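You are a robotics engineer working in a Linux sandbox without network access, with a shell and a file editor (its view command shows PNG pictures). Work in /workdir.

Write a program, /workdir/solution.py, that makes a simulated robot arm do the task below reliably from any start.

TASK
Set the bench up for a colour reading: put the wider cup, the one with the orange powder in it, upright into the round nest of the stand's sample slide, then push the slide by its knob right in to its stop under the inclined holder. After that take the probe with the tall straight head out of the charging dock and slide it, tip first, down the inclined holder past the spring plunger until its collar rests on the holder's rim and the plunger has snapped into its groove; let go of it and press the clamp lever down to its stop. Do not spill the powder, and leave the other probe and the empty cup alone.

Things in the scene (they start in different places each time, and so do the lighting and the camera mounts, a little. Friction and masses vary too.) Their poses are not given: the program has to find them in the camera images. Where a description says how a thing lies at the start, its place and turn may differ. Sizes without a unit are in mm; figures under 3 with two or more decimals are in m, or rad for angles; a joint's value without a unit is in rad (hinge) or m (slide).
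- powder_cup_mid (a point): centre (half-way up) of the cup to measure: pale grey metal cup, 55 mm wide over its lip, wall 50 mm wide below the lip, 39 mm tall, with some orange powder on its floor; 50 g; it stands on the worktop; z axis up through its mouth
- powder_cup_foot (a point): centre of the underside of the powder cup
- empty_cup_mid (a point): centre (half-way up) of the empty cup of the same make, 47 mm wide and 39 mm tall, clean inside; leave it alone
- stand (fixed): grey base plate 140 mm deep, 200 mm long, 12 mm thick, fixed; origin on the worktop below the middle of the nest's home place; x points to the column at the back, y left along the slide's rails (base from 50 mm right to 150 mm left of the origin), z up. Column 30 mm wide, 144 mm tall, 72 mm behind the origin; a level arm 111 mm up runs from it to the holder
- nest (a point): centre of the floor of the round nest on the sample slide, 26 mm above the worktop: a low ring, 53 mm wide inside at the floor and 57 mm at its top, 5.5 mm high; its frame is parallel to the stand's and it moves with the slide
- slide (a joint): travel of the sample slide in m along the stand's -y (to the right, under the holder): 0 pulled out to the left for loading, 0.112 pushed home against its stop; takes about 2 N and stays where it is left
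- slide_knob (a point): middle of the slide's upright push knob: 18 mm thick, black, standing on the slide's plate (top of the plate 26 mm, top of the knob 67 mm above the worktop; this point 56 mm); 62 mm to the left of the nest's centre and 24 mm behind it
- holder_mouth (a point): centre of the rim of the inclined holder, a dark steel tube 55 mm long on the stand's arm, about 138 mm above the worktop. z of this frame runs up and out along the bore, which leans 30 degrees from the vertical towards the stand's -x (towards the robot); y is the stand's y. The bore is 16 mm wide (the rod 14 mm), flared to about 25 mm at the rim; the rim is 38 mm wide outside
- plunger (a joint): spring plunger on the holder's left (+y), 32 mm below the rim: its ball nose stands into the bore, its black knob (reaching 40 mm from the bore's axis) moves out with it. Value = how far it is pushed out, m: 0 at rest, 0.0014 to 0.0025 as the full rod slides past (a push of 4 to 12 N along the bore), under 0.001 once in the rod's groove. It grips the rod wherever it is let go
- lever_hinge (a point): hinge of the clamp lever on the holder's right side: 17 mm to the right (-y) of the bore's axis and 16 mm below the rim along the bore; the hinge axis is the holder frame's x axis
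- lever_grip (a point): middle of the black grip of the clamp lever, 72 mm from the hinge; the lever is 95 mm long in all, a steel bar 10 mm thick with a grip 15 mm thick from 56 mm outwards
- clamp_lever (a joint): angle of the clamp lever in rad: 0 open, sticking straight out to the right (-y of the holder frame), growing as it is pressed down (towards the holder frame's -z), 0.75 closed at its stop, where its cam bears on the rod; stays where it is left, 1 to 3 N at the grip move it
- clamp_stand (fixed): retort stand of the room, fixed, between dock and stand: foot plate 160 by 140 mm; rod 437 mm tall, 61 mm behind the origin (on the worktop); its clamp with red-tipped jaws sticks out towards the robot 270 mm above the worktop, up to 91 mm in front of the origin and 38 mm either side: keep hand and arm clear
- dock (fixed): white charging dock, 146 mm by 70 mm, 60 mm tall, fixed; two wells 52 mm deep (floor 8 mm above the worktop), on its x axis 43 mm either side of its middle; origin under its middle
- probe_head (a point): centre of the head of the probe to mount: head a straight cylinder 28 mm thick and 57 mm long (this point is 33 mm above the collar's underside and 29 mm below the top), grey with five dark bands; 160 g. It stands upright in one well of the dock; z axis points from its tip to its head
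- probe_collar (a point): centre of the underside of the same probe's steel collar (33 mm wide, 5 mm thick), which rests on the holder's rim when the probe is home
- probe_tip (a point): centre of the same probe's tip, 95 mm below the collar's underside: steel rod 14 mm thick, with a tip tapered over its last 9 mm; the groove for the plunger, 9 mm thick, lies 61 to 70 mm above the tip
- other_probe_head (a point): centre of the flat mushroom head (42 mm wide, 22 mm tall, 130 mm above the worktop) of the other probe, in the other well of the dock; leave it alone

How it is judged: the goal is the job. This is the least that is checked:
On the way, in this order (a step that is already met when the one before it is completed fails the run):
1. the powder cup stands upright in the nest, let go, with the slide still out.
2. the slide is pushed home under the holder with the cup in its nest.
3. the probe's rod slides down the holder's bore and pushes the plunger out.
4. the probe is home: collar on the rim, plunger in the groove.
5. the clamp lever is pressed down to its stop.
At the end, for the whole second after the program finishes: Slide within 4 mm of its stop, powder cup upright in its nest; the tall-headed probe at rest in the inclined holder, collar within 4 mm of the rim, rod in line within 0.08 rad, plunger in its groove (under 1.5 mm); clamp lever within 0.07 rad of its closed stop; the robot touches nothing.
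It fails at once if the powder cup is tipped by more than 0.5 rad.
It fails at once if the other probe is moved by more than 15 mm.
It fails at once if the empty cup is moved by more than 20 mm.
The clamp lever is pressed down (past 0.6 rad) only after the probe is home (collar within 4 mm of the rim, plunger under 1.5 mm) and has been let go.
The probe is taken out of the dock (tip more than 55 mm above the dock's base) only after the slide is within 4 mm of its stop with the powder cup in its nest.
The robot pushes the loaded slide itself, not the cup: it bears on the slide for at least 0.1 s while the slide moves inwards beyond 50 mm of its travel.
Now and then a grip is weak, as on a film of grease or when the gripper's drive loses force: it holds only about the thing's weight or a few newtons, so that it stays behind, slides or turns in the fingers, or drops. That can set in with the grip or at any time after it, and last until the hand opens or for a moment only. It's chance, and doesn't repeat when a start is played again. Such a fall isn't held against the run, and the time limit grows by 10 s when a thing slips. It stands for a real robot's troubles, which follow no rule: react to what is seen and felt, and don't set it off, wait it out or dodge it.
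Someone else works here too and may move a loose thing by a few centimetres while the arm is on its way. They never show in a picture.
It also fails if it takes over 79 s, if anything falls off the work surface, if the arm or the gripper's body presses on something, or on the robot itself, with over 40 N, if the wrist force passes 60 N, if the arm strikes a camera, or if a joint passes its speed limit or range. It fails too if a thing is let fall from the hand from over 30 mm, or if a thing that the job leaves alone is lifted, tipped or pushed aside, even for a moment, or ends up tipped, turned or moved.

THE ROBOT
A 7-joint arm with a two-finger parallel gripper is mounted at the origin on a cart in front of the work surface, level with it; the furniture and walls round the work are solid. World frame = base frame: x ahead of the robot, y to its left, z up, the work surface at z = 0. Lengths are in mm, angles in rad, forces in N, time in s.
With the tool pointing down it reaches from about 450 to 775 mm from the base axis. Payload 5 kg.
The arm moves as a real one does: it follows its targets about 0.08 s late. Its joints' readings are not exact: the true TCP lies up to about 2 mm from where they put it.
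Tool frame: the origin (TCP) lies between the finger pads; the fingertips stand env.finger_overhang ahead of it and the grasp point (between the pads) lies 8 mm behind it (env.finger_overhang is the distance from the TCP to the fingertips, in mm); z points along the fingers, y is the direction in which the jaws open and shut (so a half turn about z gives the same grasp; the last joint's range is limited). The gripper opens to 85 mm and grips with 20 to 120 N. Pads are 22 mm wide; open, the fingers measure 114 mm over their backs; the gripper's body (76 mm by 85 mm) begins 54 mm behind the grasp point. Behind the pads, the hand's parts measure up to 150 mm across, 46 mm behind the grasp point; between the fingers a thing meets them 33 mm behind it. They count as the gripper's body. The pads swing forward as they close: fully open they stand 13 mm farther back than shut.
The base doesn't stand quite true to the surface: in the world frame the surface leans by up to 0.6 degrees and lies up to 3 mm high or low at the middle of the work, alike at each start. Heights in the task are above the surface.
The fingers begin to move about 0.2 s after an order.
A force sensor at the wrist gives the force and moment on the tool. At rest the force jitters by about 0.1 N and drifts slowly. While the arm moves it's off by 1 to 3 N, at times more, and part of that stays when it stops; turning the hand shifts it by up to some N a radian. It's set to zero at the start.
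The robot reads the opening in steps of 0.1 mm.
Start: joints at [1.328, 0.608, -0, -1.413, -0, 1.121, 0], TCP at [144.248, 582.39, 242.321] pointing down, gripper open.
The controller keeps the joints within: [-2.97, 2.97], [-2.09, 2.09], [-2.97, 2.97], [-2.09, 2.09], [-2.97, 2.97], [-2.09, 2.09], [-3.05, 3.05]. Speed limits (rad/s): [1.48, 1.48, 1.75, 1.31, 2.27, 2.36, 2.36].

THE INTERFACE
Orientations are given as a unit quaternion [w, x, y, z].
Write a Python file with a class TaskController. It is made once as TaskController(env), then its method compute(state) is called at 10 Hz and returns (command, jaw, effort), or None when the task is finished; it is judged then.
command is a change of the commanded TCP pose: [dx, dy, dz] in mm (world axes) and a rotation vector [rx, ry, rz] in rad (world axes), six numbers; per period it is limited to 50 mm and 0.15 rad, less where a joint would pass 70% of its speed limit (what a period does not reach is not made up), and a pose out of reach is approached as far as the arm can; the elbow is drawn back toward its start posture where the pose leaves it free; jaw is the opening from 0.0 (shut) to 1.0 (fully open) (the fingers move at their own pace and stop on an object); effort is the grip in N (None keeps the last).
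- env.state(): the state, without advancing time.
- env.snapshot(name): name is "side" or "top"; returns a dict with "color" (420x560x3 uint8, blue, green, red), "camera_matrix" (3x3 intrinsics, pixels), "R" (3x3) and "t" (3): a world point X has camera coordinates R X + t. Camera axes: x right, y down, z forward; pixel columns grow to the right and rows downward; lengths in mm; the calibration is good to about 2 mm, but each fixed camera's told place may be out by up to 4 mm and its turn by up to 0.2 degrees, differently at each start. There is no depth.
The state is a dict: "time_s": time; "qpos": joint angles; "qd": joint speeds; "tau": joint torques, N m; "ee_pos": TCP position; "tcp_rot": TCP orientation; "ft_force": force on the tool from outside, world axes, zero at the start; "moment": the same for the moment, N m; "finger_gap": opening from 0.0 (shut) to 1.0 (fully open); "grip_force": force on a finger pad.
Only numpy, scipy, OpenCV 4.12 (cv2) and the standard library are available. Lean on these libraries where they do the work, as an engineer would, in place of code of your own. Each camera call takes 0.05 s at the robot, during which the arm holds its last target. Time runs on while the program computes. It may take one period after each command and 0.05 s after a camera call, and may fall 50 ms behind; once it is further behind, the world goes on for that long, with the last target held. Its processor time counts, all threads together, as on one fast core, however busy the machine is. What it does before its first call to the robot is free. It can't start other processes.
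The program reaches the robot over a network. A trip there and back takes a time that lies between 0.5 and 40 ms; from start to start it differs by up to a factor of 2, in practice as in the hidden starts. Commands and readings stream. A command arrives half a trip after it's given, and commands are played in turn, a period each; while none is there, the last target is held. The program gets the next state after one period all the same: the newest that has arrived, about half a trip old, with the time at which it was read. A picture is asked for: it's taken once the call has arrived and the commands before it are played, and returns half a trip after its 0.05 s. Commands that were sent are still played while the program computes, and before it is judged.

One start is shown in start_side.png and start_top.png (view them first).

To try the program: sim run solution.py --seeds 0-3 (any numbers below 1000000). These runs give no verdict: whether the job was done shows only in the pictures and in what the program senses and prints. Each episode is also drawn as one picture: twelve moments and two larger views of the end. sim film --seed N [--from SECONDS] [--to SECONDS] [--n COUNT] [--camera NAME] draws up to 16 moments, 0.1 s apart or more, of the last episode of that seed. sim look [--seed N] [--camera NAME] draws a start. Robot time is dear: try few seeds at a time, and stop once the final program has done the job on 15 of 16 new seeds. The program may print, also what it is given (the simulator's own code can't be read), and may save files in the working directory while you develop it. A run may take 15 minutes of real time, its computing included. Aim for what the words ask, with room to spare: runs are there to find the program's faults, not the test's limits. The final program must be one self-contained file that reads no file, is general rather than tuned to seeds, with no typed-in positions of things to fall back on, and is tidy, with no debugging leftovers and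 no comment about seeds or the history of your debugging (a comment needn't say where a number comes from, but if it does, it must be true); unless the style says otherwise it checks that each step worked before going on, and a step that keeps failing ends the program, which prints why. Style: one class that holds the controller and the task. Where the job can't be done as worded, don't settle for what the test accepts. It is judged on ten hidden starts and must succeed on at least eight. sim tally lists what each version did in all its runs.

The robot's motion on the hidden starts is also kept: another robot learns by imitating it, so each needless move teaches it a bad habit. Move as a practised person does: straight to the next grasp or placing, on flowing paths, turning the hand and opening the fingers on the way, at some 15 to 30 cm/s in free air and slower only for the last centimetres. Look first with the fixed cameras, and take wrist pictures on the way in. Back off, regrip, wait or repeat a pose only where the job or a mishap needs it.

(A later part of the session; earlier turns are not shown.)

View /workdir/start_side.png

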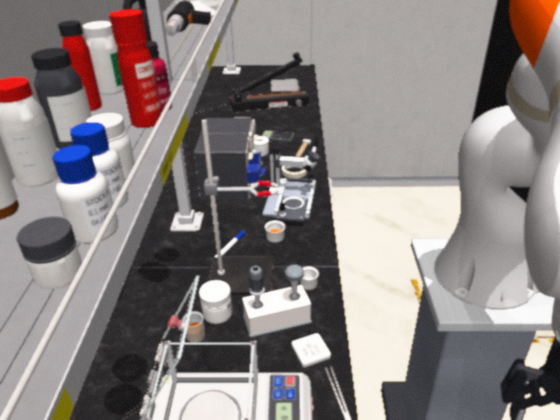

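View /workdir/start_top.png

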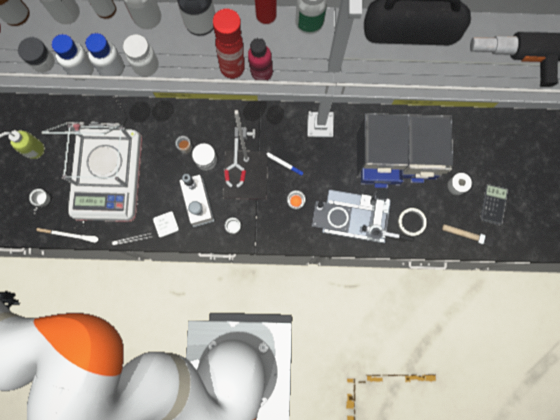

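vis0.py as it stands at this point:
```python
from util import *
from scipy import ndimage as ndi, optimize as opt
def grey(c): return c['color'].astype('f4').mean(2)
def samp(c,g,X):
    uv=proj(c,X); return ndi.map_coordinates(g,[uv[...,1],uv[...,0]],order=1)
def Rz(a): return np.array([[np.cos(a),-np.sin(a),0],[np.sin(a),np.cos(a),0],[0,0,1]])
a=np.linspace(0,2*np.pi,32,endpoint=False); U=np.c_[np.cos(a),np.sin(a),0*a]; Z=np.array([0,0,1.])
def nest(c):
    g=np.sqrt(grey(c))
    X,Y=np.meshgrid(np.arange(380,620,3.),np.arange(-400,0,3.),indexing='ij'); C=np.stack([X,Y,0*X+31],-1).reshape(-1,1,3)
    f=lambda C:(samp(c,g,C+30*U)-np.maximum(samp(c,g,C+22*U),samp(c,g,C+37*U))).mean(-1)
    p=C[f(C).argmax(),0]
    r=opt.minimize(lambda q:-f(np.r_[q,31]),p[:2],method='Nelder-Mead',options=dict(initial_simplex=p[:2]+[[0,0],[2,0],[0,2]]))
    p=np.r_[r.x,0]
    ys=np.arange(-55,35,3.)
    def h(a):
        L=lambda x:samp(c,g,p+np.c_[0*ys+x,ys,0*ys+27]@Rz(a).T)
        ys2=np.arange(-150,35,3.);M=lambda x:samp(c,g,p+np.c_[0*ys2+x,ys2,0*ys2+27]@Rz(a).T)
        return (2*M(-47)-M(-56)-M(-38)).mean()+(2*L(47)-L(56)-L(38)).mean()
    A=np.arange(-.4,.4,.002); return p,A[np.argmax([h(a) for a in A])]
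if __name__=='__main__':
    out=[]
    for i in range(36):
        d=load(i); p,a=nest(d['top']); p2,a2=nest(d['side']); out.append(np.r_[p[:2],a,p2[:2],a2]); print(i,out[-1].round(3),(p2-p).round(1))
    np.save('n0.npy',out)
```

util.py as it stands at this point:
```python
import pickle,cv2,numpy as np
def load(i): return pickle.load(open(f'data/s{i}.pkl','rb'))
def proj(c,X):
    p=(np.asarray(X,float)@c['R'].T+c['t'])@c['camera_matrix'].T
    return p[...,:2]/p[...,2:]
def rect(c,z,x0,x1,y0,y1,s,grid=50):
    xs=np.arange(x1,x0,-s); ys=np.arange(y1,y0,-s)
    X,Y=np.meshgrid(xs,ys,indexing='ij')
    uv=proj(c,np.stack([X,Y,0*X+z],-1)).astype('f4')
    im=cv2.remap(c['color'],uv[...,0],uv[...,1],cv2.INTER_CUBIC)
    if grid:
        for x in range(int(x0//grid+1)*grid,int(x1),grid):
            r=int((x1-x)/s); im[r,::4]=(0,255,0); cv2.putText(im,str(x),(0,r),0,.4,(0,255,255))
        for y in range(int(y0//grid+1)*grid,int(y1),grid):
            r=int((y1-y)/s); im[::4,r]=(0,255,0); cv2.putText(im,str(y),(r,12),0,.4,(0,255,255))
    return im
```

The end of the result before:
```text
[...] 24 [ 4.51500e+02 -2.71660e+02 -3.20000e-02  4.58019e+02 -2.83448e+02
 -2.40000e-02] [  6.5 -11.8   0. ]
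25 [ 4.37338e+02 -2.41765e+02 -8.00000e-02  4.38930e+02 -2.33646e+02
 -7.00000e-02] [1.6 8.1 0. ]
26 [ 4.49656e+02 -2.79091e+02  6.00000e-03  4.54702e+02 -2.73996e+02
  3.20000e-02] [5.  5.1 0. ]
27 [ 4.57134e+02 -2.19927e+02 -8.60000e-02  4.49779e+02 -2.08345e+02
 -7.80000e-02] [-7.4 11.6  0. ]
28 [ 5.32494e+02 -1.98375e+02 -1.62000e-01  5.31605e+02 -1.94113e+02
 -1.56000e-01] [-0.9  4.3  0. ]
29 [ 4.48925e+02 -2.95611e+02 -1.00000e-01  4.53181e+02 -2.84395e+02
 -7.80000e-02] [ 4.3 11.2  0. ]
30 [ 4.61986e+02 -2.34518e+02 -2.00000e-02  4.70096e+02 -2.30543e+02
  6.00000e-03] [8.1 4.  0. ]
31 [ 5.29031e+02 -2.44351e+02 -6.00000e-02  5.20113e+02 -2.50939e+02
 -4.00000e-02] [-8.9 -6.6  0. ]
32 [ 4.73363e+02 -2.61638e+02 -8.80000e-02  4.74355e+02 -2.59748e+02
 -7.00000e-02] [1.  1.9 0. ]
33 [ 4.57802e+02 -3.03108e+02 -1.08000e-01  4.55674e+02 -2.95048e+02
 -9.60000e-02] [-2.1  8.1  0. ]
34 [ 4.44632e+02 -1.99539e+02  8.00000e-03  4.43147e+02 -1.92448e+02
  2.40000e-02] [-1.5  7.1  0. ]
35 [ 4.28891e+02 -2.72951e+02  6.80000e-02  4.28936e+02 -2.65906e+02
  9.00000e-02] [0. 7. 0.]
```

```bash
cd /workdir; cat > avg.py <<'E'
from vis0 import *
N=np.load('n0.npy')
def view(c,O,R,ex,ey,rx,ry,s):
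    X,Y=np.meshgrid(np.arange(rx[1],rx[0],-s),np.arange(ry[1],ry[0],-s),indexing='ij')
    P=O+(X[...,None]*ex+Y[...,None]*ey)@R.T
    uv=proj(c,P).astype('f4'); return cv2.remap(c['color'],uv[...,0],uv[...,1],cv2.INTER_CUBIC).astype('f4')
def grid(im,rx,ry,s,st=20):
    im=np.clip(im,0,255).astype('u1').copy()
    for x in range((rx[0]//st+1)*st,rx[1],st):
        r=int(round((rx[1]-x)/s)); im[r,::6]=(0,200,0); cv2.putText(im,str(x),(0,r),0,.4,(0,255,255))
    for y in range((ry[0]//st+1)*st,ry[1],st):
        r=int(round((ry[1]-y)/s)); im[::6,r]=(0,200,0); cv2.putText(im,str(y),(r,12),0,.4,(0,255,255))
    return im
E3=np.eye(3)
if __name__=='__main__':
  O=[];S=[]
  for i in range(36):
    d=load(i); c=d['top']; g=np.sqrt(grey(c)); R=Rz(N[i,2]); p=np.r_[N[i,:2],0]
    xs=np.arange(0,50,2.)
    f=lambda y:samp(c,g,p+np.c_[xs,0*xs+y,0*xs+122]@R.T).mean()
    Ys=np.arange(-125,-85,.2); y=Ys[np.argmax([f(y+8)+f(y-8)-f(y+14)-f(y-14) for y in Ys])]
    S.append(y); O.append(p+R@[0,y,0])
  print(np.round(S,1)); np.save('O.npy',O)
  ims=[]
  for k,z in(('top',12),('top',124),('side',12),('side',124)):
    rx,ry=(-80,110),(-130,200)
    if k=='side' : dO=np.c_[N[:,3:5]-N[:,:2],np.zeros(36)]
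    else: dO=np.zeros((36,3))
    m=np.mean([view(load(i)[k],O[i]+dO[i]+[0,0,z],Rz(N[i,2]),E3[0],E3[1],rx,ry,.35) for i in range(36)],0)
    ims.append(grid(m,rx,ry,.35))
  cv2.imwrite('pics/a.png',np.vstack([np.hstack(ims[:2]),np.hstack(ims[2:])]))
E
python avg.py
```

View /workdir/pics/a.png

```text
[-107.4 -102.6 -100.8 -104.  -105.2 -100.8 -105.  -104.8 -109.2 -100.
 -108.4 -104.   -99.8  -98.6 -111.8 -102.  -106.6 -100.6 -110.  -104.4
 -105.6 -106.4 -107.  -110.6 -102.4 -104.6 -109.  -103.8 -102.2  -99.
 -110.   -99.8 -100.  -107.  -103.  -108.6]
```

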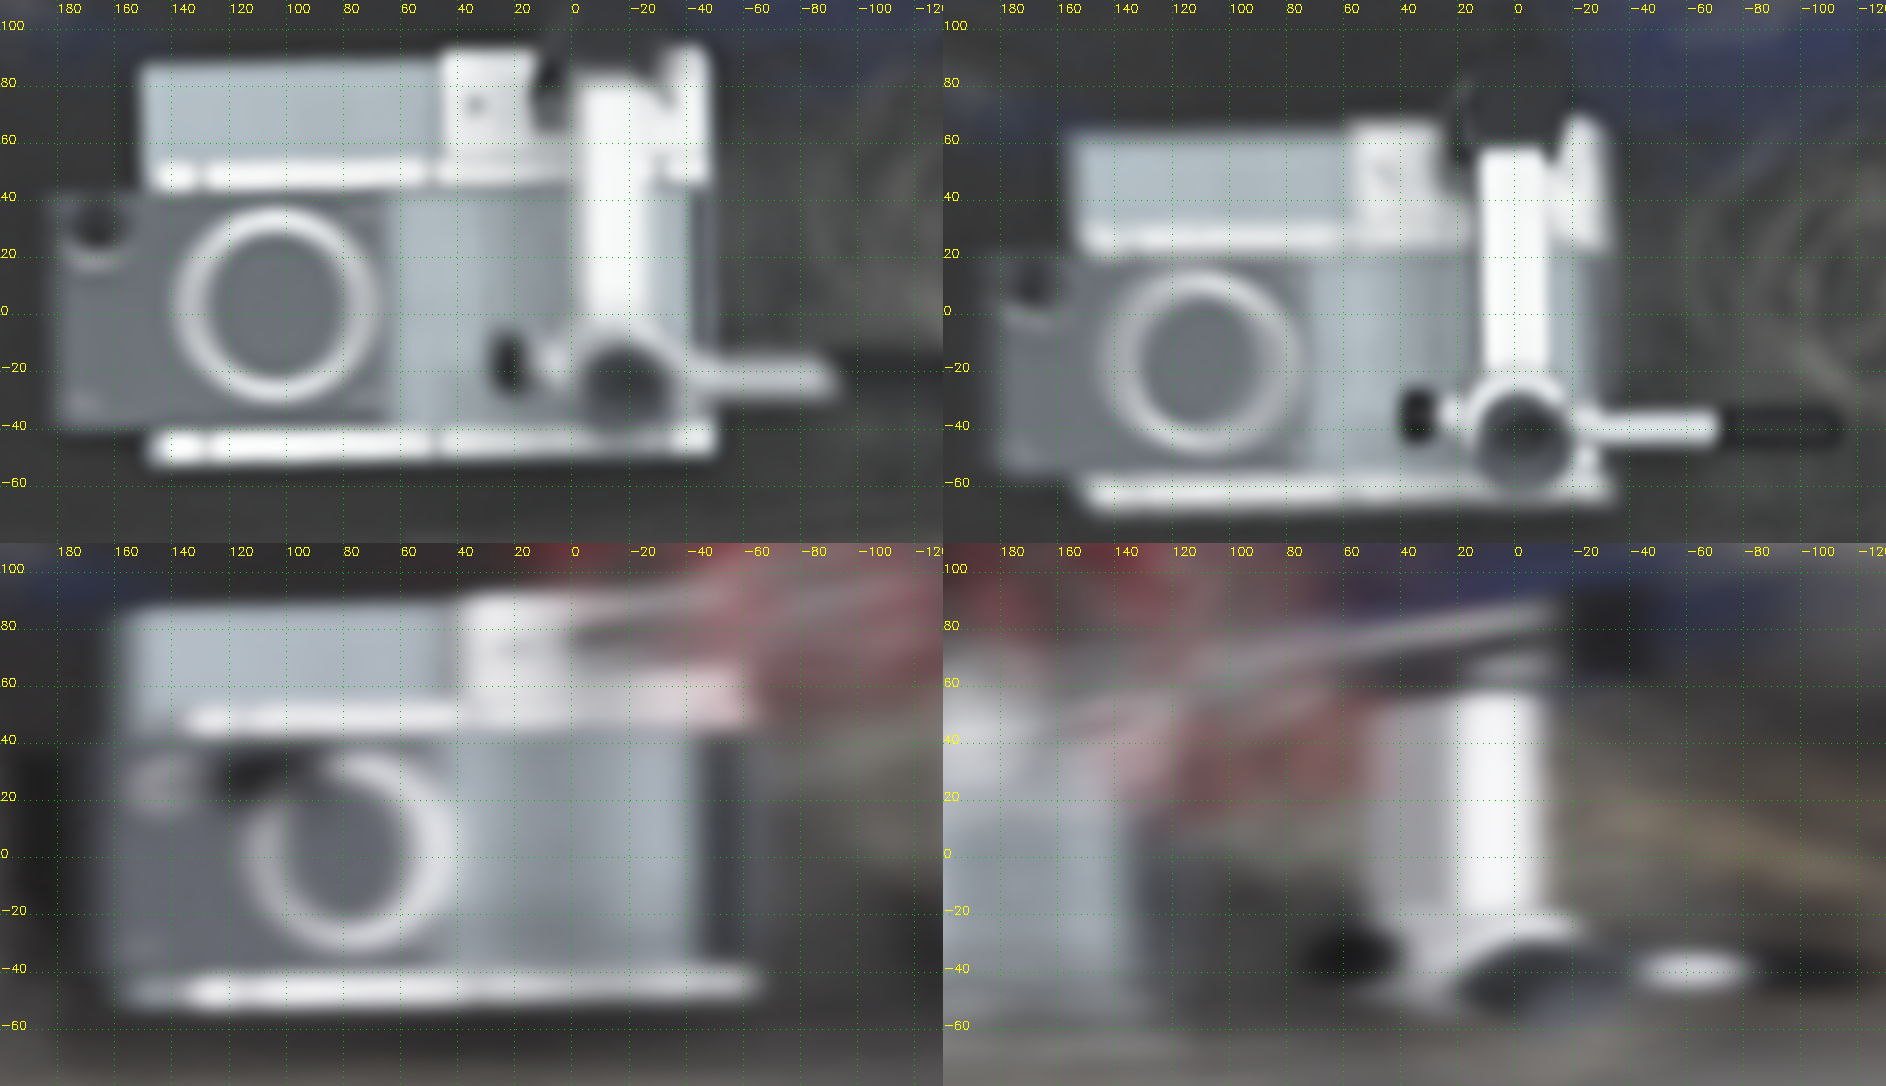

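```bash
cd /workdir; cat > tri.py <<'E'
from util import *
def ray(c,uv):
    o=-c['R'].T@c['t']; d=c['R'].T@np.linalg.solve(c['camera_matrix'],[*uv,1]); return o,d/np.linalg.norm(d)
def tri(rs):
    A=sum(np.eye(3)-np.outer(d,d) for o,d in rs); b=sum((np.eye(3)-np.outer(d,d))@o for o,d in rs); return np.linalg.solve(A,b)
d=load(3)
def at(c,x,y): return ray(d[c],proj(d[c],[x,y,0]))
print('clamp tip',tri([at('top',570,30),at('side',537,-440)]))
print('red',tri([at('top',605,30),at('side',580,-437)]))
print('balance cage corner',tri([at('top',585,580),at('side',575,210)]))
print('balance',tri([at('top',735,665),at('side',737,-10)]))
print('jar',tri([at('top',678,137),at('side',678,47)]))
print('probe',tri([at('top',608,180),at('side',596,-45)]))
print('rod top',tri([at('top',817,35),at('side',860,-950)]))
# shelf edge: planes
o1,d1=at('top',865,-20); o2,d2=at('side',925,-470)
for z in range(300,650,50): print(z,(o1+d1*(z-o1[2])/d1[2]).round(),(o2+d2*(z-o2[2])/d2[2]).round())
E
python tri.py
cat > solution.py <<'E'
import cv2
import numpy as np
from scipy import ndimage, optimize
from scipy.spatial.transform import Rotation

UP = np.array([0.0, 0.0, 1.0])
CELL = 3.0
BENCH_X = np.arange(345.0, 720.0, CELL)
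BENCH_Y = np.arange(-500.0, 400.0, CELL)

class TaskController:
    @staticmethod
    def _turn(yaw):
        c, s = np.cos(yaw), np.sin(yaw)
        return np.array([[c, -s, 0], [s, c, 0], [0, 0, 1]])

    @staticmethod
    def _circle(radius, z=0.0, start=0.0, stop=360.0, step=12.0):
        a = np.radians(np.arange(start, stop, step))
        return np.c_[radius * np.cos(a), radius * np.sin(a), np.full(len(a), z)]

    def _prepare(self, pic):
        pic['grey'] = np.sqrt(pic['color'].astype(np.float32).mean(axis=2))
        return pic

    @staticmethod
    def _project(pic, points):
        p = (points @ pic['R'].T + pic['t']) @ pic['camera_matrix'].T
        return p[..., :2] / p[..., 2:]

    @staticmethod
    def _pixels(image, uv):
        return ndimage.map_coordinates(image, [uv[..., 1], uv[..., 0]], order=1, mode='nearest')

    def _sample(self, pic, points):
        return self._pixels(pic['grey'], self._project(pic, points))

    def _plan_view(self, pic, image, z):
        grid = np.stack(np.meshgrid(BENCH_X, BENCH_Y, [z], indexing='ij'), -1)[:, :, 0]
        return cv2.remap(image, self._project(pic, grid).astype(np.float32), None, cv2.INTER_LINEAR)

    @staticmethod
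    def _contrast_map(view, bright, *dark):
        pad = 32
        wide = np.pad(view, pad, mode='edge')
        rows, cols = view.shape
        def shifted(p):
            i, j = np.rint(p[:2] / CELL).astype(int) + pad
            return wide[i:i + rows, j:j + cols]
        total = np.zeros_like(view)
        for b, *ds in zip(bright, *dark):
            total += np.clip(shifted(b) - np.max([shifted(d) for d in ds], axis=0), -3, 3)
        return total / len(bright)

    @staticmethod
    def _peaks(score, count):
        i, j = np.nonzero(score == cv2.dilate(score, np.ones((15, 15), np.uint8)))
        best = np.argsort(-score[i, j])[:count]
        return [(np.array([BENCH_X[i[k]], BENCH_Y[j[k]], 0.0]), score[i[k], j[k]]) for k in best]
E
cat > t1.py <<'E'
from util import *; from solution import *; import time
T=TaskController(); C=T._circle
for i in range(36):
    p=T._prepare(load(i)['top']); t=time.process_time()
    v=T._plan_view(p,p['grey'],31); n=T._peaks(T._contrast_map(v,C(30),C(22),C(38)),2)
    v=T._plan_view(p,p['grey'],39)
    b,g,r=np.moveaxis(p['color'].astype('f4'),2,0); og=np.clip((r-b)/(r+b+20),0,1)*(g>b)*(g<.8*r)
    o=cv2.blur(T._plan_view(p,og.astype('f4'),8),(9,9))
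    rim=T._contrast_map(v,C(25),C(33))
    c=T._peaks(rim*o,2)
    e=T._peaks(T._contrast_map(v,C(20),C(30))*(o<.1),3)
    v=T._plan_view(p,p['grey'],60); best=[]
    s=np.linspace(-1,1,9); q=np.linspace(-1,1,4)
    def box(a,b): return np.array([(66*k,b*m,0) for k in s for m in(-1,1)]+[(a*m,28*k,0) for k in q for m in(-1,1)])
    for yaw in np.radians(np.arange(-60,61,6)):
        R=T._turn(yaw); best+=[(sc,pp,yaw) for pp,sc in T._peaks(T._contrast_map(v,box(68,30)@R.T,box(84,46)@R.T),2)]
    best.sort(key=lambda b:-b[0]); k=best[0]; k2=[b for b in best if np.linalg.norm(b[1]-k[1])>40][0]
    f=lambda L:' '.join('(%d %d %.2f)'%(a[0],a[1],s) for a,s in L)
    print(i,'N',f(n),'C',f(c),'E',f(e),'D',f([(k[1],k[0]),(k2[1],k2[0])]),round(k[2],2),round(time.process_time()-t,2))
E
python t1.py
```

```text
clamp tip [512.2460688    6.65739249 271.12123857]
red [541.8703346    6.76933935 269.94290808]
balance cage corner [529.51274245 463.59172567 282.82904857]
balance [602.74602756 470.82893971 419.76674912]
jar [658.56717628 126.11134777  73.00374122]
probe [569.35523186 151.12142284 165.08372204]
rod top [663.66369625  -2.66516979 423.02492856]
300 [748. -37. 300.] [763.  34. 300.]
350 [729. -40. 350.] [736. 119. 350.]
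400 [709. -43. 400.] [709. 203. 400.]
450 [690. -45. 450.] [682. 287. 450.]
500 [670. -48. 500.] [655. 371. 500.]
550 [651. -51. 550.] [627. 455. 550.]
600 [631. -54. 600.] [600. 539. 600.]
0 N (525 -230 2.99) (606 28 0.82) C (432 28 1.58) (714 202 0.60) E (441 -56 3.00) (444 -56 3.00) (567 -371 2.16) D (561 178 2.88) (522 -311 2.28) 0.21 0.07
1 N (435 -263 2.74) (597 37 1.01) C (456 25 1.61) (705 208 0.56) E (459 -65 3.00) (456 -65 3.00) (456 -68 3.00) D (504 145 3.00) (684 172 1.95) 0.0 0.07
2 N (501 -203 2.99) (606 34 1.01) C (480 166 1.58) (714 205 0.63) E (477 -17 3.00) (477 -20 3.00) (474 -17 3.00) D (588 259 2.99) (459 205 1.98) -0.1 0.07
3 N (462 -176 2.93) (600 28 1.04) C (474 70 1.57) (708 199 0.64) E (399 106 3.00) (399 103 3.00) (396 100 3.00) D (525 154 2.98) (612 139 2.22) -0.1 0.06
4 N (528 -218 2.93) (594 31 1.02) C (471 58 1.56) (702 202 0.70) E (405 145 3.00) (405 142 3.00) (402 148 3.00) D (609 145 2.80) (543 160 2.74) -0.31 0.06
5 N (477 -230 2.93) (603 31 1.01) C (426 64 1.58) (708 202 0.76) E (423 -23 3.00) (423 -20 3.00) (426 -23 3.00) D (576 244 2.97) (522 244 2.03) -0.1 0.06
6 N (438 -212 2.87) (603 34 0.88) C (435 142 1.44) (711 202 0.60) E (450 -2 3.00) (450 1 3.00) (447 1 3.00) D (573 172 2.66) (618 151 2.08) -0.1 0.06
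7 N (444 -248 2.91) (603 31 0.92) C (447 85 1.57) (714 205 0.73) E (453 -44 3.00) (453 -47 3.00) (450 -50 3.00) D (546 181 3.00) (627 160 1.92) 0.21 0.06
8 N (441 -242 2.91) (603 28 0.99) C (438 112 1.59) (708 202 0.77) E (441 -26 3.00) (501 -221 2.13) (507 -374 1.90) D (567 160 2.64) (621 145 2.52) 0.0 0.06
9 N (492 -179 2.93) (612 34 0.90) C (486 -14 1.63) (717 205 0.66) E (411 55 3.00) (408 52 3.00) (408 55 3.00) D (498 151 2.99) (687 154 2.00) 0.31 0.06
10 N (534 -230 2.95) (603 34 0.93) C (459 34 1.47) (711 205 0.50) E (405 -71 3.00) (408 -71 3.00) (411 -71 3.00) D (552 154 2.86) (615 145 2.46) 0.21 0.07
11 N (444 -281 2.75) (597 31 1.00) C (411 -113 1.62) (702 202 0.49) E (453 58 3.00) (456 52 3.00) (456 55 3.00) D (528 178 2.87) (477 208 2.27) -0.21 0.07
12 N (456 -272 2.87) (603 34 0.96) C (510 -116 1.59) (711 205 0.70) E (483 85 3.00) (480 82 3.00) (480 79 3.00) D (540 154 3.00) (597 142 2.33) -0.21 0.06
13 N (528 -209 2.88) (603 34 0.99) C (438 28 1.46) (714 205 0.52) E (408 121 3.00) (408 118 3.00) (402 118 3.00) D (534 184 2.75) (486 208 2.25) -0.21 0.06
14 N (432 -296 2.89) (603 37 0.97) C (402 136 1.56) (708 211 0.58) E (450 -32 3.00) (447 -38 3.00) (444 -32 3.00) D (552 175 2.84) (618 160 2.35) 0.1 0.06
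15 N (522 -203 2.83) (603 37 0.90) C (417 -53 1.52) (708 208 0.58) E (411 76 3.00) (408 82 3.00) (408 79 3.00) D (549 154 2.71) (612 145 2.69) -0.1 0.06
16 N (471 -269 2.87) (603 28 0.97) C (477 -2 1.59) (708 199 0.65) E (399 43 3.00) (396 43 3.00) (396 46 3.00) D (549 142 2.69) (615 136 2.54) 0.21 0.06
17 N (519 -239 2.87) (597 31 0.98) C (447 145 1.48) (705 205 0.53) E (423 -14 2.97) (564 -365 2.27) (519 -362 2.17) D (567 196 2.97) (624 169 2.02) 0.31 0.06
18 N (471 -236 2.92) (606 37 0.99) C (411 130 1.58) (711 208 0.65) E (417 10 3.00) (420 4 3.00) (414 7 3.00) D (579 172 2.62) (627 154 2.27) 0.0 0.06
19 N (480 -191 2.95) (606 40 0.87) C (474 -38 1.50) (711 211 0.53) E (438 61 3.00) (444 58 3.00) (441 61 3.00) D (513 157 3.00) (459 205 2.08) -0.1 0.06
20 N (438 -239 2.46) (597 25 0.94) C (441 -2 1.58) (705 199 0.49) E (426 -83 3.00) (426 -86 3.00) (423 -80 3.00) D (534 136 3.00) (612 139 2.27) 0.31 0.06
21 N (531 -209 2.94) (606 37 0.80) C (441 -44 1.49) (714 208 0.48) E (399 55 3.00) (402 52 3.00) (402 55 3.00) D (543 139 2.98) (615 139 2.34) 0.0 0.07
22 N (447 -281 2.88) (600 31 0.91) C (480 31 1.57) (711 202 0.78) E (459 -77 3.00) (456 -77 3.00) (453 -74 3.00) D (474 139 3.00) (687 163 1.93) 0.21 0.06
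23 N (525 -209 2.98) (657 1 0.85) C (438 4 1.65) (711 202 0.51) E (438 -83 3.00) (438 -80 3.00) (441 -83 3.00) D (558 175 2.85) (618 151 2.39) -0.1 0.07
24 N (453 -272 2.89) (597 37 0.82) C (480 -110 1.52) (702 211 0.71) E (399 97 3.00) (399 100 3.00) (396 100 3.00) D (570 265 2.98) (477 253 2.05) 0.1 0.06
25 N (438 -242 2.94) (600 28 0.96) C (438 40 1.40) (702 202 0.32) E (411 -71 3.00) (408 -71 3.00) (498 -221 2.04) D (519 151 3.00) (606 142 2.17) 0.1 0.06
26 N (450 -278 2.97) (600 37 0.94) C (411 -143 1.52) (705 208 0.55) E (447 73 3.00) (444 76 3.00) (444 73 3.00) D (612 151 2.74) (564 172 2.64) -0.31 0.07
27 N (456 -221 2.80) (603 31 0.94) C (420 -80 1.63) (711 202 0.75) E (447 79 3.00) (450 73 3.00) (450 79 3.00) D (570 169 2.71) (621 154 2.57) -0.1 0.06
28 N (531 -197 2.90) (606 37 0.96) C (426 76 1.60) (711 211 0.54) E (468 -50 3.00) (468 -53 3.00) (471 -50 3.00) D (564 196 2.96) (687 172 2.01) 0.63 0.06
29 N (450 -296 2.95) (597 34 1.00) C (471 -86 1.60) (702 205 0.64) E (471 37 3.00) (465 34 3.00) (468 31 3.00) D (495 136 3.00) (681 166 1.89) 0.21 0.07
30 N (462 -236 2.95) (600 28 0.99) C (477 -89 1.56) (702 199 0.34) E (423 22 3.00) (423 19 3.00) (426 22 3.00) D (555 175 2.75) (618 151 2.45) -0.1 0.06
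31 N (528 -245 2.67) (612 31 0.99) C (477 -95 1.62) (714 208 0.54) E (435 85 3.00) (435 88 3.00) (432 85 3.00) D (558 148 2.76) (621 142 2.75) -0.21 0.07
32 N (474 -260 2.73) (603 40 0.85) C (465 -50 1.56) (711 211 0.72) E (435 91 3.00) (441 88 3.00) (441 91 3.00) D (561 193 3.00) (618 160 2.13) 0.1 0.06
33 N (459 -302 2.79) (600 34 0.98) C (471 -14 1.56) (711 205 0.65) E (414 -92 3.00) (411 -92 3.00) (414 -95 3.00) D (552 157 2.82) (615 145 2.75) 0.1 0.06
34 N (444 -200 2.99) (597 28 0.94) C (450 61 1.46) (708 199 0.49) E (411 -41 3.00) (411 -44 3.00) (408 -47 3.00) D (546 169 2.98) (687 160 1.82) 0.21 0.06
35 N (429 -272 2.99) (600 34 0.96) C (423 -116 1.48) (708 205 0.45) E (414 79 3.00) (411 76 3.00) (411 79 3.00) D (549 184 2.92) (684 166 1.83) 0.31 0.07
```

```bash
cd /workdir; cat > t1.py <<'E'
from util import *; from solution import *; import time
T=TaskController(); C=T._circle
ims=[]
for i in range(36):
    d=load(i); p=T._prepare(d['top']); t=time.process_time()
    v=T._plan_view(p,p['grey'],60); best=[]
    s=np.linspace(-1,1,7); q=np.linspace(-1,1,3)
    def box(a,b): return np.array([(62*k,b*m,0) for k in s for m in(-1,1)]+[(a*m,26*k,0) for k in q for m in(-1,1)])
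    wb=np.array([(x,y,0) for x in(-43,43) for y in(-26,-26,26)]+[(-66,0,0),(-18,0,0),(18,0,0),(66,0,0)]); wd=np.c_[np.sign(wb[:,0])*43,0*wb[:,:2]]
    for yaw in np.radians(np.arange(-90,90,6)):
        R=T._turn(yaw); best+=[(sc,pp,yaw) for pp,sc in T._peaks(T._contrast_map(v,np.r_[box(68,30),wb]@R.T,np.r_[box(84,46),wd]@R.T),2)]
    best.sort(key=lambda b:-b[0]); k=best[0]; k2=[b for b in best if np.linalg.norm(b[1]-k[1])>30][0]
    f=lambda L:' '.join('(%d %d %.2f)'%(a[0],a[1],s) for a,s in L)
    print(i,'D',f([(k[1],k[0]),(k2[1],k2[0])]),round(k[2],2),round(time.process_time()-t,2))
    x,y=k[1][:2]; im=rect(p,60,x-100,x+110,y-80,y+80,.8,0)
    P=np.array([(73,35,0),(-73,35,0),(-73,-35,0),(73,-35,0)])@T._turn(k[2]).T
    cv2.polylines(im,[np.c_[80-P[:,1],110-P[:,0]].__truediv__(.8).astype('i4')],True,(0,0,255)); ims.append(im[:260,:200])
cv2.imwrite('pics/a.png',np.vstack([np.hstack(ims[i:i+9]) for i in range(0,36,9)]))
E
python t1.py
python -c "
from util import *
d=load(3)
cv2.imwrite('pics/b.png',np.hstack([rect(d[c],400,600,800,0,600,.7,20) for c in('top','side')]))"
```

View /workdir/pics/a.png

View /workdir/pics/b.png

```text
0 D (573 181 2.79) (486 -296 2.10) 0.21 0.07
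1 D (507 148 2.98) (516 382 2.00) 0.1 0.07
2 D (588 253 2.99) (519 256 2.11) -0.1 0.07
3 D (525 154 2.97) (615 139 2.09) -0.21 0.07
4 D (543 160 2.83) (516 376 2.01) -0.1 0.07
5 D (576 241 2.98) (486 244 2.06) -0.21 0.07
6 D (573 163 2.72) (522 376 1.99) -0.1 0.07
7 D (543 181 2.99) (522 379 2.03) 0.21 0.07
8 D (570 154 2.71) (420 -284 2.08) -0.1 0.07
9 D (498 151 3.00) (468 -254 2.09) 0.42 0.07
10 D (552 151 2.80) (522 379 2.00) 0.21 0.08
11 D (528 181 2.78) (444 -365 2.07) -0.21 0.08
12 D (540 160 2.95) (621 139 2.08) -0.21 0.08
13 D (534 181 2.79) (483 -362 2.09) -0.31 0.08
14 D (555 175 2.87) (516 382 2.01) 0.1 0.08
15 D (546 154 2.66) (519 379 2.05) 0.0 0.08
16 D (558 139 2.88) (627 136 1.96) 0.21 0.08
17 D (570 196 2.99) (516 379 2.00) 0.31 0.07
18 D (576 172 2.80) (468 -326 2.16) 0.1 0.08
19 D (513 160 2.96) (465 202 2.02) 0.0 0.08
20 D (537 142 2.71) (621 139 2.16) 0.21 0.08
21 D (540 139 2.74) (486 -359 2.04) 0.0 0.08
22 D (471 136 3.00) (459 -371 2.00) 0.21 0.07
23 D (561 175 2.83) (630 151 2.03) -0.21 0.07
24 D (573 262 2.93) (480 253 2.04) 0.0 0.07
25 D (522 151 2.93) (609 142 2.02) 0.21 0.07
26 D (570 166 2.69) (462 -371 2.11) -0.21 0.09
27 D (567 175 2.82) (426 -290 1.97) -0.1 0.08
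28 D (564 196 3.00) (483 -356 2.15) 0.52 0.09
29 D (492 136 2.98) (516 379 2.00) 0.21 0.08
30 D (561 175 2.64) (474 -335 2.16) -0.1 0.08
31 D (561 151 2.94) (624 139 2.12) -0.1 0.08
32 D (558 190 2.86) (519 385 2.00) 0.1 0.07
33 D (552 160 2.88) (522 376 2.02) 0.1 0.08
34 D (546 172 2.79) (516 370 1.90) 0.21 0.07
35 D (549 184 2.75) (519 379 2.05) 0.42 0.07
```

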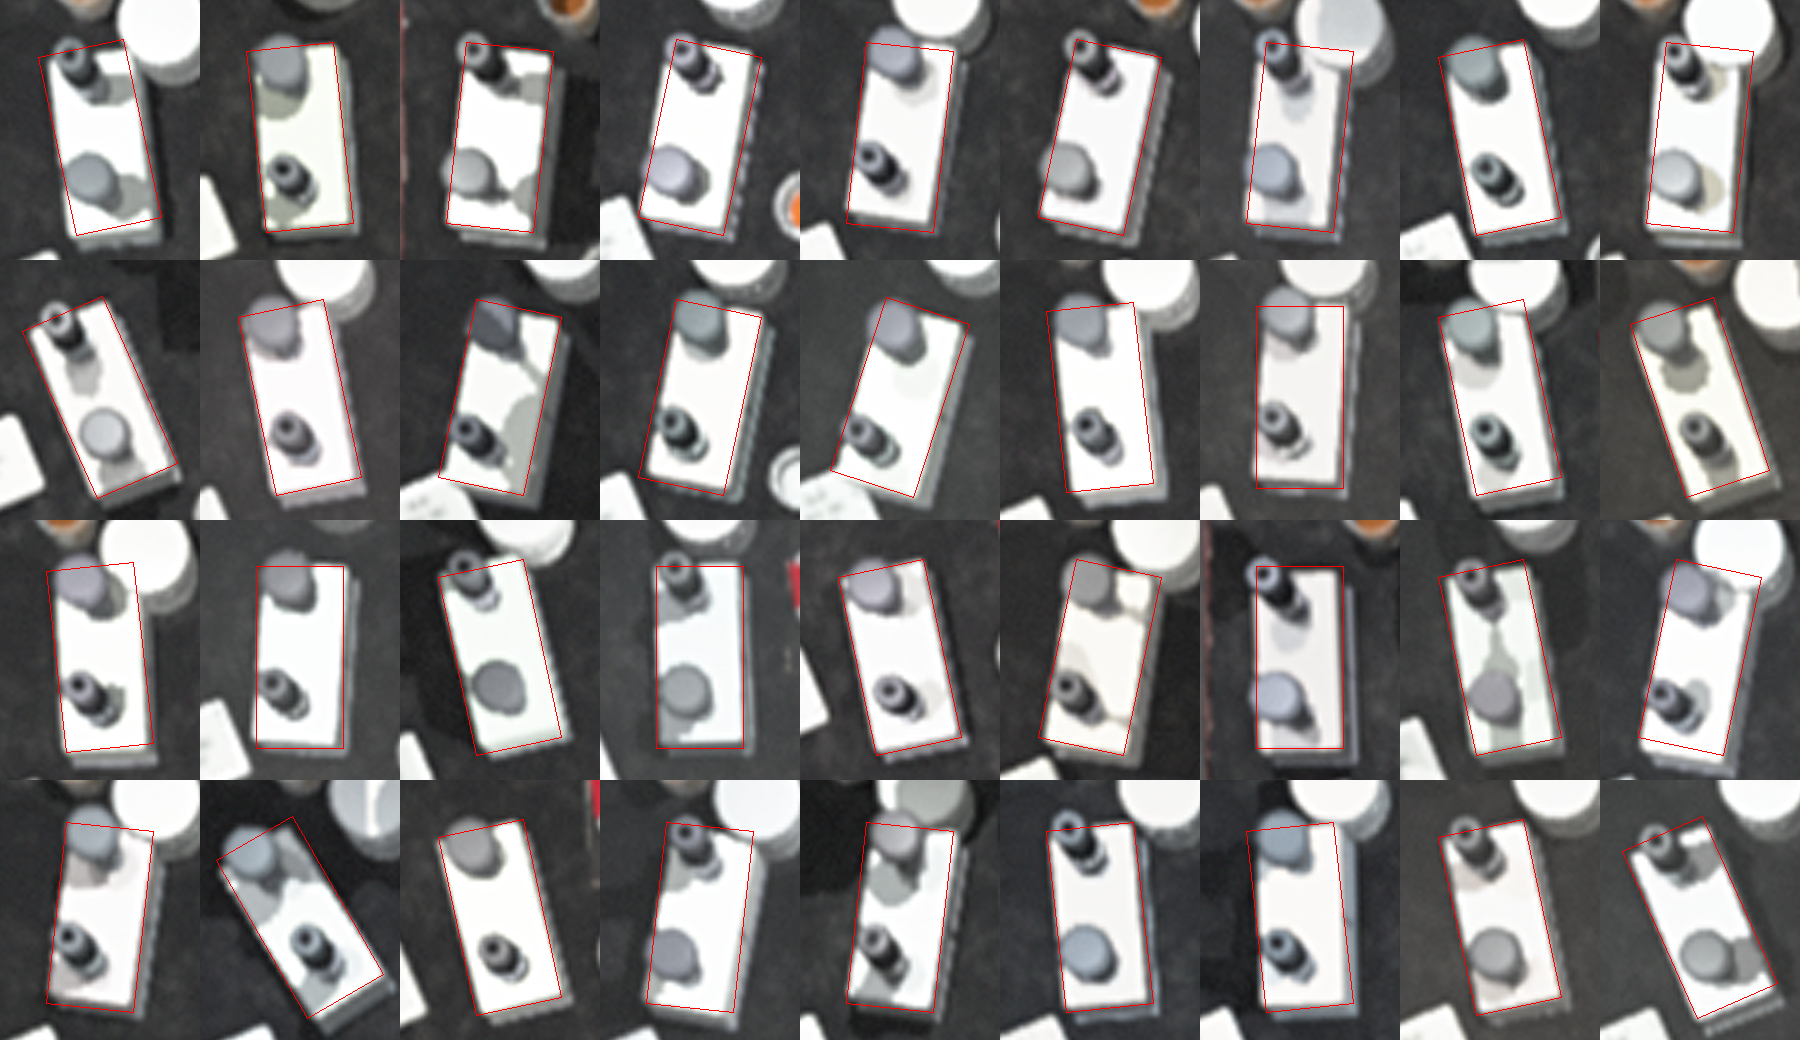

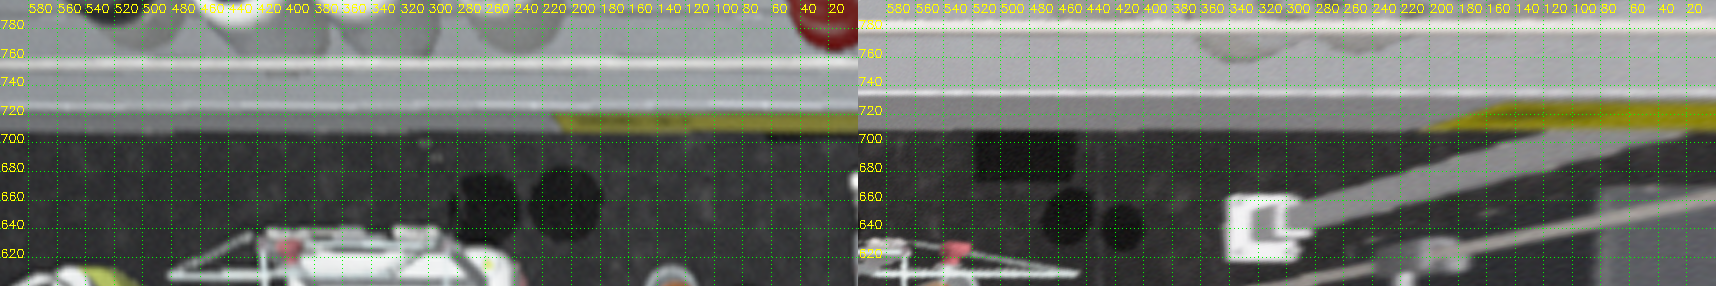

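```bash
cd /workdir; cat >> solution.py <<'E'

    def _ring_marks(self, radius, z, ridge, start=0.0, stop=360.0, slides=0.0):
        out = self._circle(1.0, 0.0, start, stop, 7.5)
        return np.c_[radius * out + z * UP, out, np.tile([ridge, slides], (len(out), 1))]

    @staticmethod
    def _line_marks(a, b, z, ridge=0.0):
        a, b = np.array([*a, z], float), np.array([*b, z], float)
        length = np.linalg.norm(b - a)
        points = np.linspace(a, b, int(length / 4) + 2)
        return np.c_[points, np.tile([*np.cross(b - a, UP) / length, ridge, 0.0], (len(points), 1))]

    def _fit(self, pic, marks, origin, yaw=0.0, slide=0.0, reaches=(6.0, 4.0, 3.0, 3.0)):
        origin = np.array(origin, float)
        ridge, slides = marks[:, 6:7], marks[:, 7]
        image = pic['grey'] ** 2
        for reach in reaches:
            turn = self._turn(yaw)
            arm = marks[:, :3] @ turn.T - np.outer(slides * slide, turn[:, 1])
            out = marks[:, 3:6] @ turn.T
            steps = np.arange(-reach, reach + 0.1, 0.25)
            span = np.where(ridge > 0, ridge, 2.5)
            inner, mid, outer = (self._pixels(image, self._project(pic, origin + arm[:, None] + (steps + k * span)[..., None] * out[:, None])) for k in (-1, 0, 1))
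            response = np.where(ridge > 0, mid - (inner + outer) / 2, inner - outer)
            peak = response.max(axis=1)
            crest = np.clip(response - 0.7 * peak[:, None], 0, None) + 1e-9
            miss = crest @ steps / crest.sum(axis=1)
            weight = np.clip(peak / 25 - 0.2, 0, 1) * (np.abs(steps[response.argmax(axis=1)]) < reach)
            rows = np.c_[out[:, :2], np.cross(arm, out)[:, 2] / 100, -slides * marks[:, 4], ridge == 0]
            move = np.zeros(5)
            for _ in range(4):
                w = weight / (1 + ((miss - rows @ move) / (0.35 * reach)) ** 2)
                move = np.linalg.solve(rows.T * w @ rows + np.diag([.05, .05, .05, .05, 3]), rows.T * w @ miss)
            origin[:2] += move[:2]
            yaw += move[2] / 100
            slide += move[3]
        self.res = (miss - rows @ move, w, move[4])
        return origin, yaw, slide, w.mean()
E
cat > t2.py <<'E'
from util import *; from solution import *; import time
T=TaskController(); C=T._circle; L=T._line_marks
N=np.load('n0.npy'); O=np.load('O.npy')
parts={'ring':T._ring_marks(30,31.5,6,slides=1),'front':L((-48.5,-40),(-48.5,140),28,8),'rear':L((48,55),(48,140),28,8),'back':L((88,55),(88,145),12),
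 'lever':L((-39.5,-62),(-39.5,-30),128,8),'left':L((84,150),(58,150),12),'armL':L((50,11),(-15,11),122),'armR':L((-15,-11),(50,-11),122)}
if __name__=='__main__':
 R={}
 for c,use in(('top',list(parts)),('side',['ring','front','rear','back','lever'])):
  M=np.vstack([parts[k] for k in use]); idx=np.concatenate([[j]*len(parts[k]) for j,k in enumerate(use)]); rs=[];R[c]=[]
  for i in range(36):
    p=T._prepare(load(i)[c]); n=np.r_[N[i,:2] if c=='top' else N[i,3:5],0]
    s=112-np.linalg.norm(O[i,:2]-N[i,:2])
    o,yaw,sl,q=T._fit(p,M,n+O[i]-np.r_[N[i,:2],0],N[i,2]+.01,s-112)
    r,w,g=T.res; rs.append([np.average(r[idx==j],weights=w[idx==j]+1e-6) for j in range(len(use))]+[g,q])
    if c=='top': pass
    nest=o-T._turn(yaw)[:,1]*sl
    R[c].append([*nest[:2],yaw,sl+112])
  print(c,use,np.mean(rs,0).round(2),np.std(rs,0).round(2))
 D=np.array(R['side'])-R['top']; print(D.mean(0),D.std(0)); print(np.array(R['top'])[:,3].round(1))
 np.save('N1.npy',np.c_[R['top'],R['side']])
 # cups
 for name,M in(('edge',T._ring_marks(27.5,39,0)),('ridge',T._ring_marks(25.5,39,5))):
  DD=[]
  for i in range(36):
    d=load(i); p=T._prepare(d['top']); s=T._prepare(d['side'])
    v=T._plan_view(p,p['grey'],39)
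    b,g,r=np.moveaxis(p['color'].astype('f4'),2,0); og=np.clip((r-b)/(r+b+20),0,1)*(g>b)*(g<.8*r)
    o=cv2.blur(T._plan_view(p,og.astype('f4'),8),(9,9)); c=T._peaks(T._contrast_map(v,C(25),C(33))*o,1)[0][0]
    a,_,_,q=T._fit(p,M,c); g1=T.res[2]; b,_,_,q2=T._fit(s,M,a+np.r_[D[i,:2],0]); DD.append([*((b-a)[:2]-D[i,:2]),q,q2,g1,T.res[2]])
  DD=np.array(DD); print(name,np.median(DD,0).round(2),DD.std(0).round(2)); print(DD[:,:2].T.round(1))
E
python t2.py
```

```text
top ['ring', 'front', 'rear', 'back', 'lever', 'left', 'armL', 'armR'] [-0.34  0.25 -1.38  0.11 -1.48 -0.02 -0.06 -0.09  0.2   0.71] [0.1  0.12 0.25 0.13 0.48 0.35 0.23 0.16 0.21 0.03]
side ['ring', 'front', 'rear', 'back', 'lever'] [-0.48  0.23 -1.72 -0.05 -1.55 -0.34  0.59] [0.17 0.12 0.31 0.06 0.91 0.43 0.03]
[ 1.7130393   4.91295861  0.01602965 -0.46733443] [4.73357054 5.91187623 0.00721744 0.51453344]
[ 4.6  9.  11.1  7.6  6.5 10.5  6.8  6.6  2.4 11.5  3.4  8.1 11.8 12.5
  0.4  9.5  5.5 10.6  1.9  6.8  7.1  5.5  4.7  0.8  9.1  7.7  2.3  7.6
  9.1 12.3  1.8 13.  11.7  4.5  8.5  3.3]
edge [-0.69 -0.61  0.92  0.64  1.41  1.41] [0.81 1.68 0.03 0.13 0.09 0.22]
[[ 0.5 -0.5 -1.4 -1.2 -1.3 -1.6  0.9 -0.5 -0.7 -2.3 -0.7 -1.4 -1.6 -0.5
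  -0.3  0.3 -0.8 -1.3 -0.7 -0.5  0.1  0.9 -2.5 -0.5 -0.5 -0.6 -1.7 -0.1
   1.2 -1.1 -0.9 -0.6 -1.1 -1.  -0.3 -1. ]
 [-2.4  1.4 -5.1  1.9 -0.5  0.2 -2.3 -0.2  1.9 -3.8 -2.6 -3.9 -0.  -0.2
  -2.6  0.3 -1.1  1.6 -1.4 -0.6  1.1 -0.6 -1.7 -3.4 -0.2 -2.9 -1.4 -0.2
   0.1 -2.5 -0.7  0.2 -1.6 -2.5 -0.2 -0.4]]
ridge [-0.63 -0.3   0.88  0.82  0.    0.  ] [0.82 1.59 0.04 0.13 0.   0.  ]
[[ 0.5 -0.6 -1.5  0.  -1.  -1.7  0.8 -0.8 -0.7 -2.4 -0.8 -1.4 -1.7 -0.5
  -0.2  0.2 -0.7 -1.3 -0.6 -0.6  0.2  0.9 -2.3 -0.1 -0.5 -0.  -1.6 -0.1
   1.3 -1.1 -0.7 -0.6 -1.1 -1.1 -0.3 -0.9]
 [-2.4  0.3 -6.   1.3 -0.5  0.5 -2.4  0.1  1.8 -3.2 -1.2 -2.7  0.2 -0.
  -2.7  0.5 -0.8  1.6 -1.6  0.3  1.6 -0.1 -1.9 -1.5  0.1 -1.5 -1.7  0.1
  -0.1 -1.8  0.4  0.8 -1.3 -2.2  0.1 -1.8]]
```

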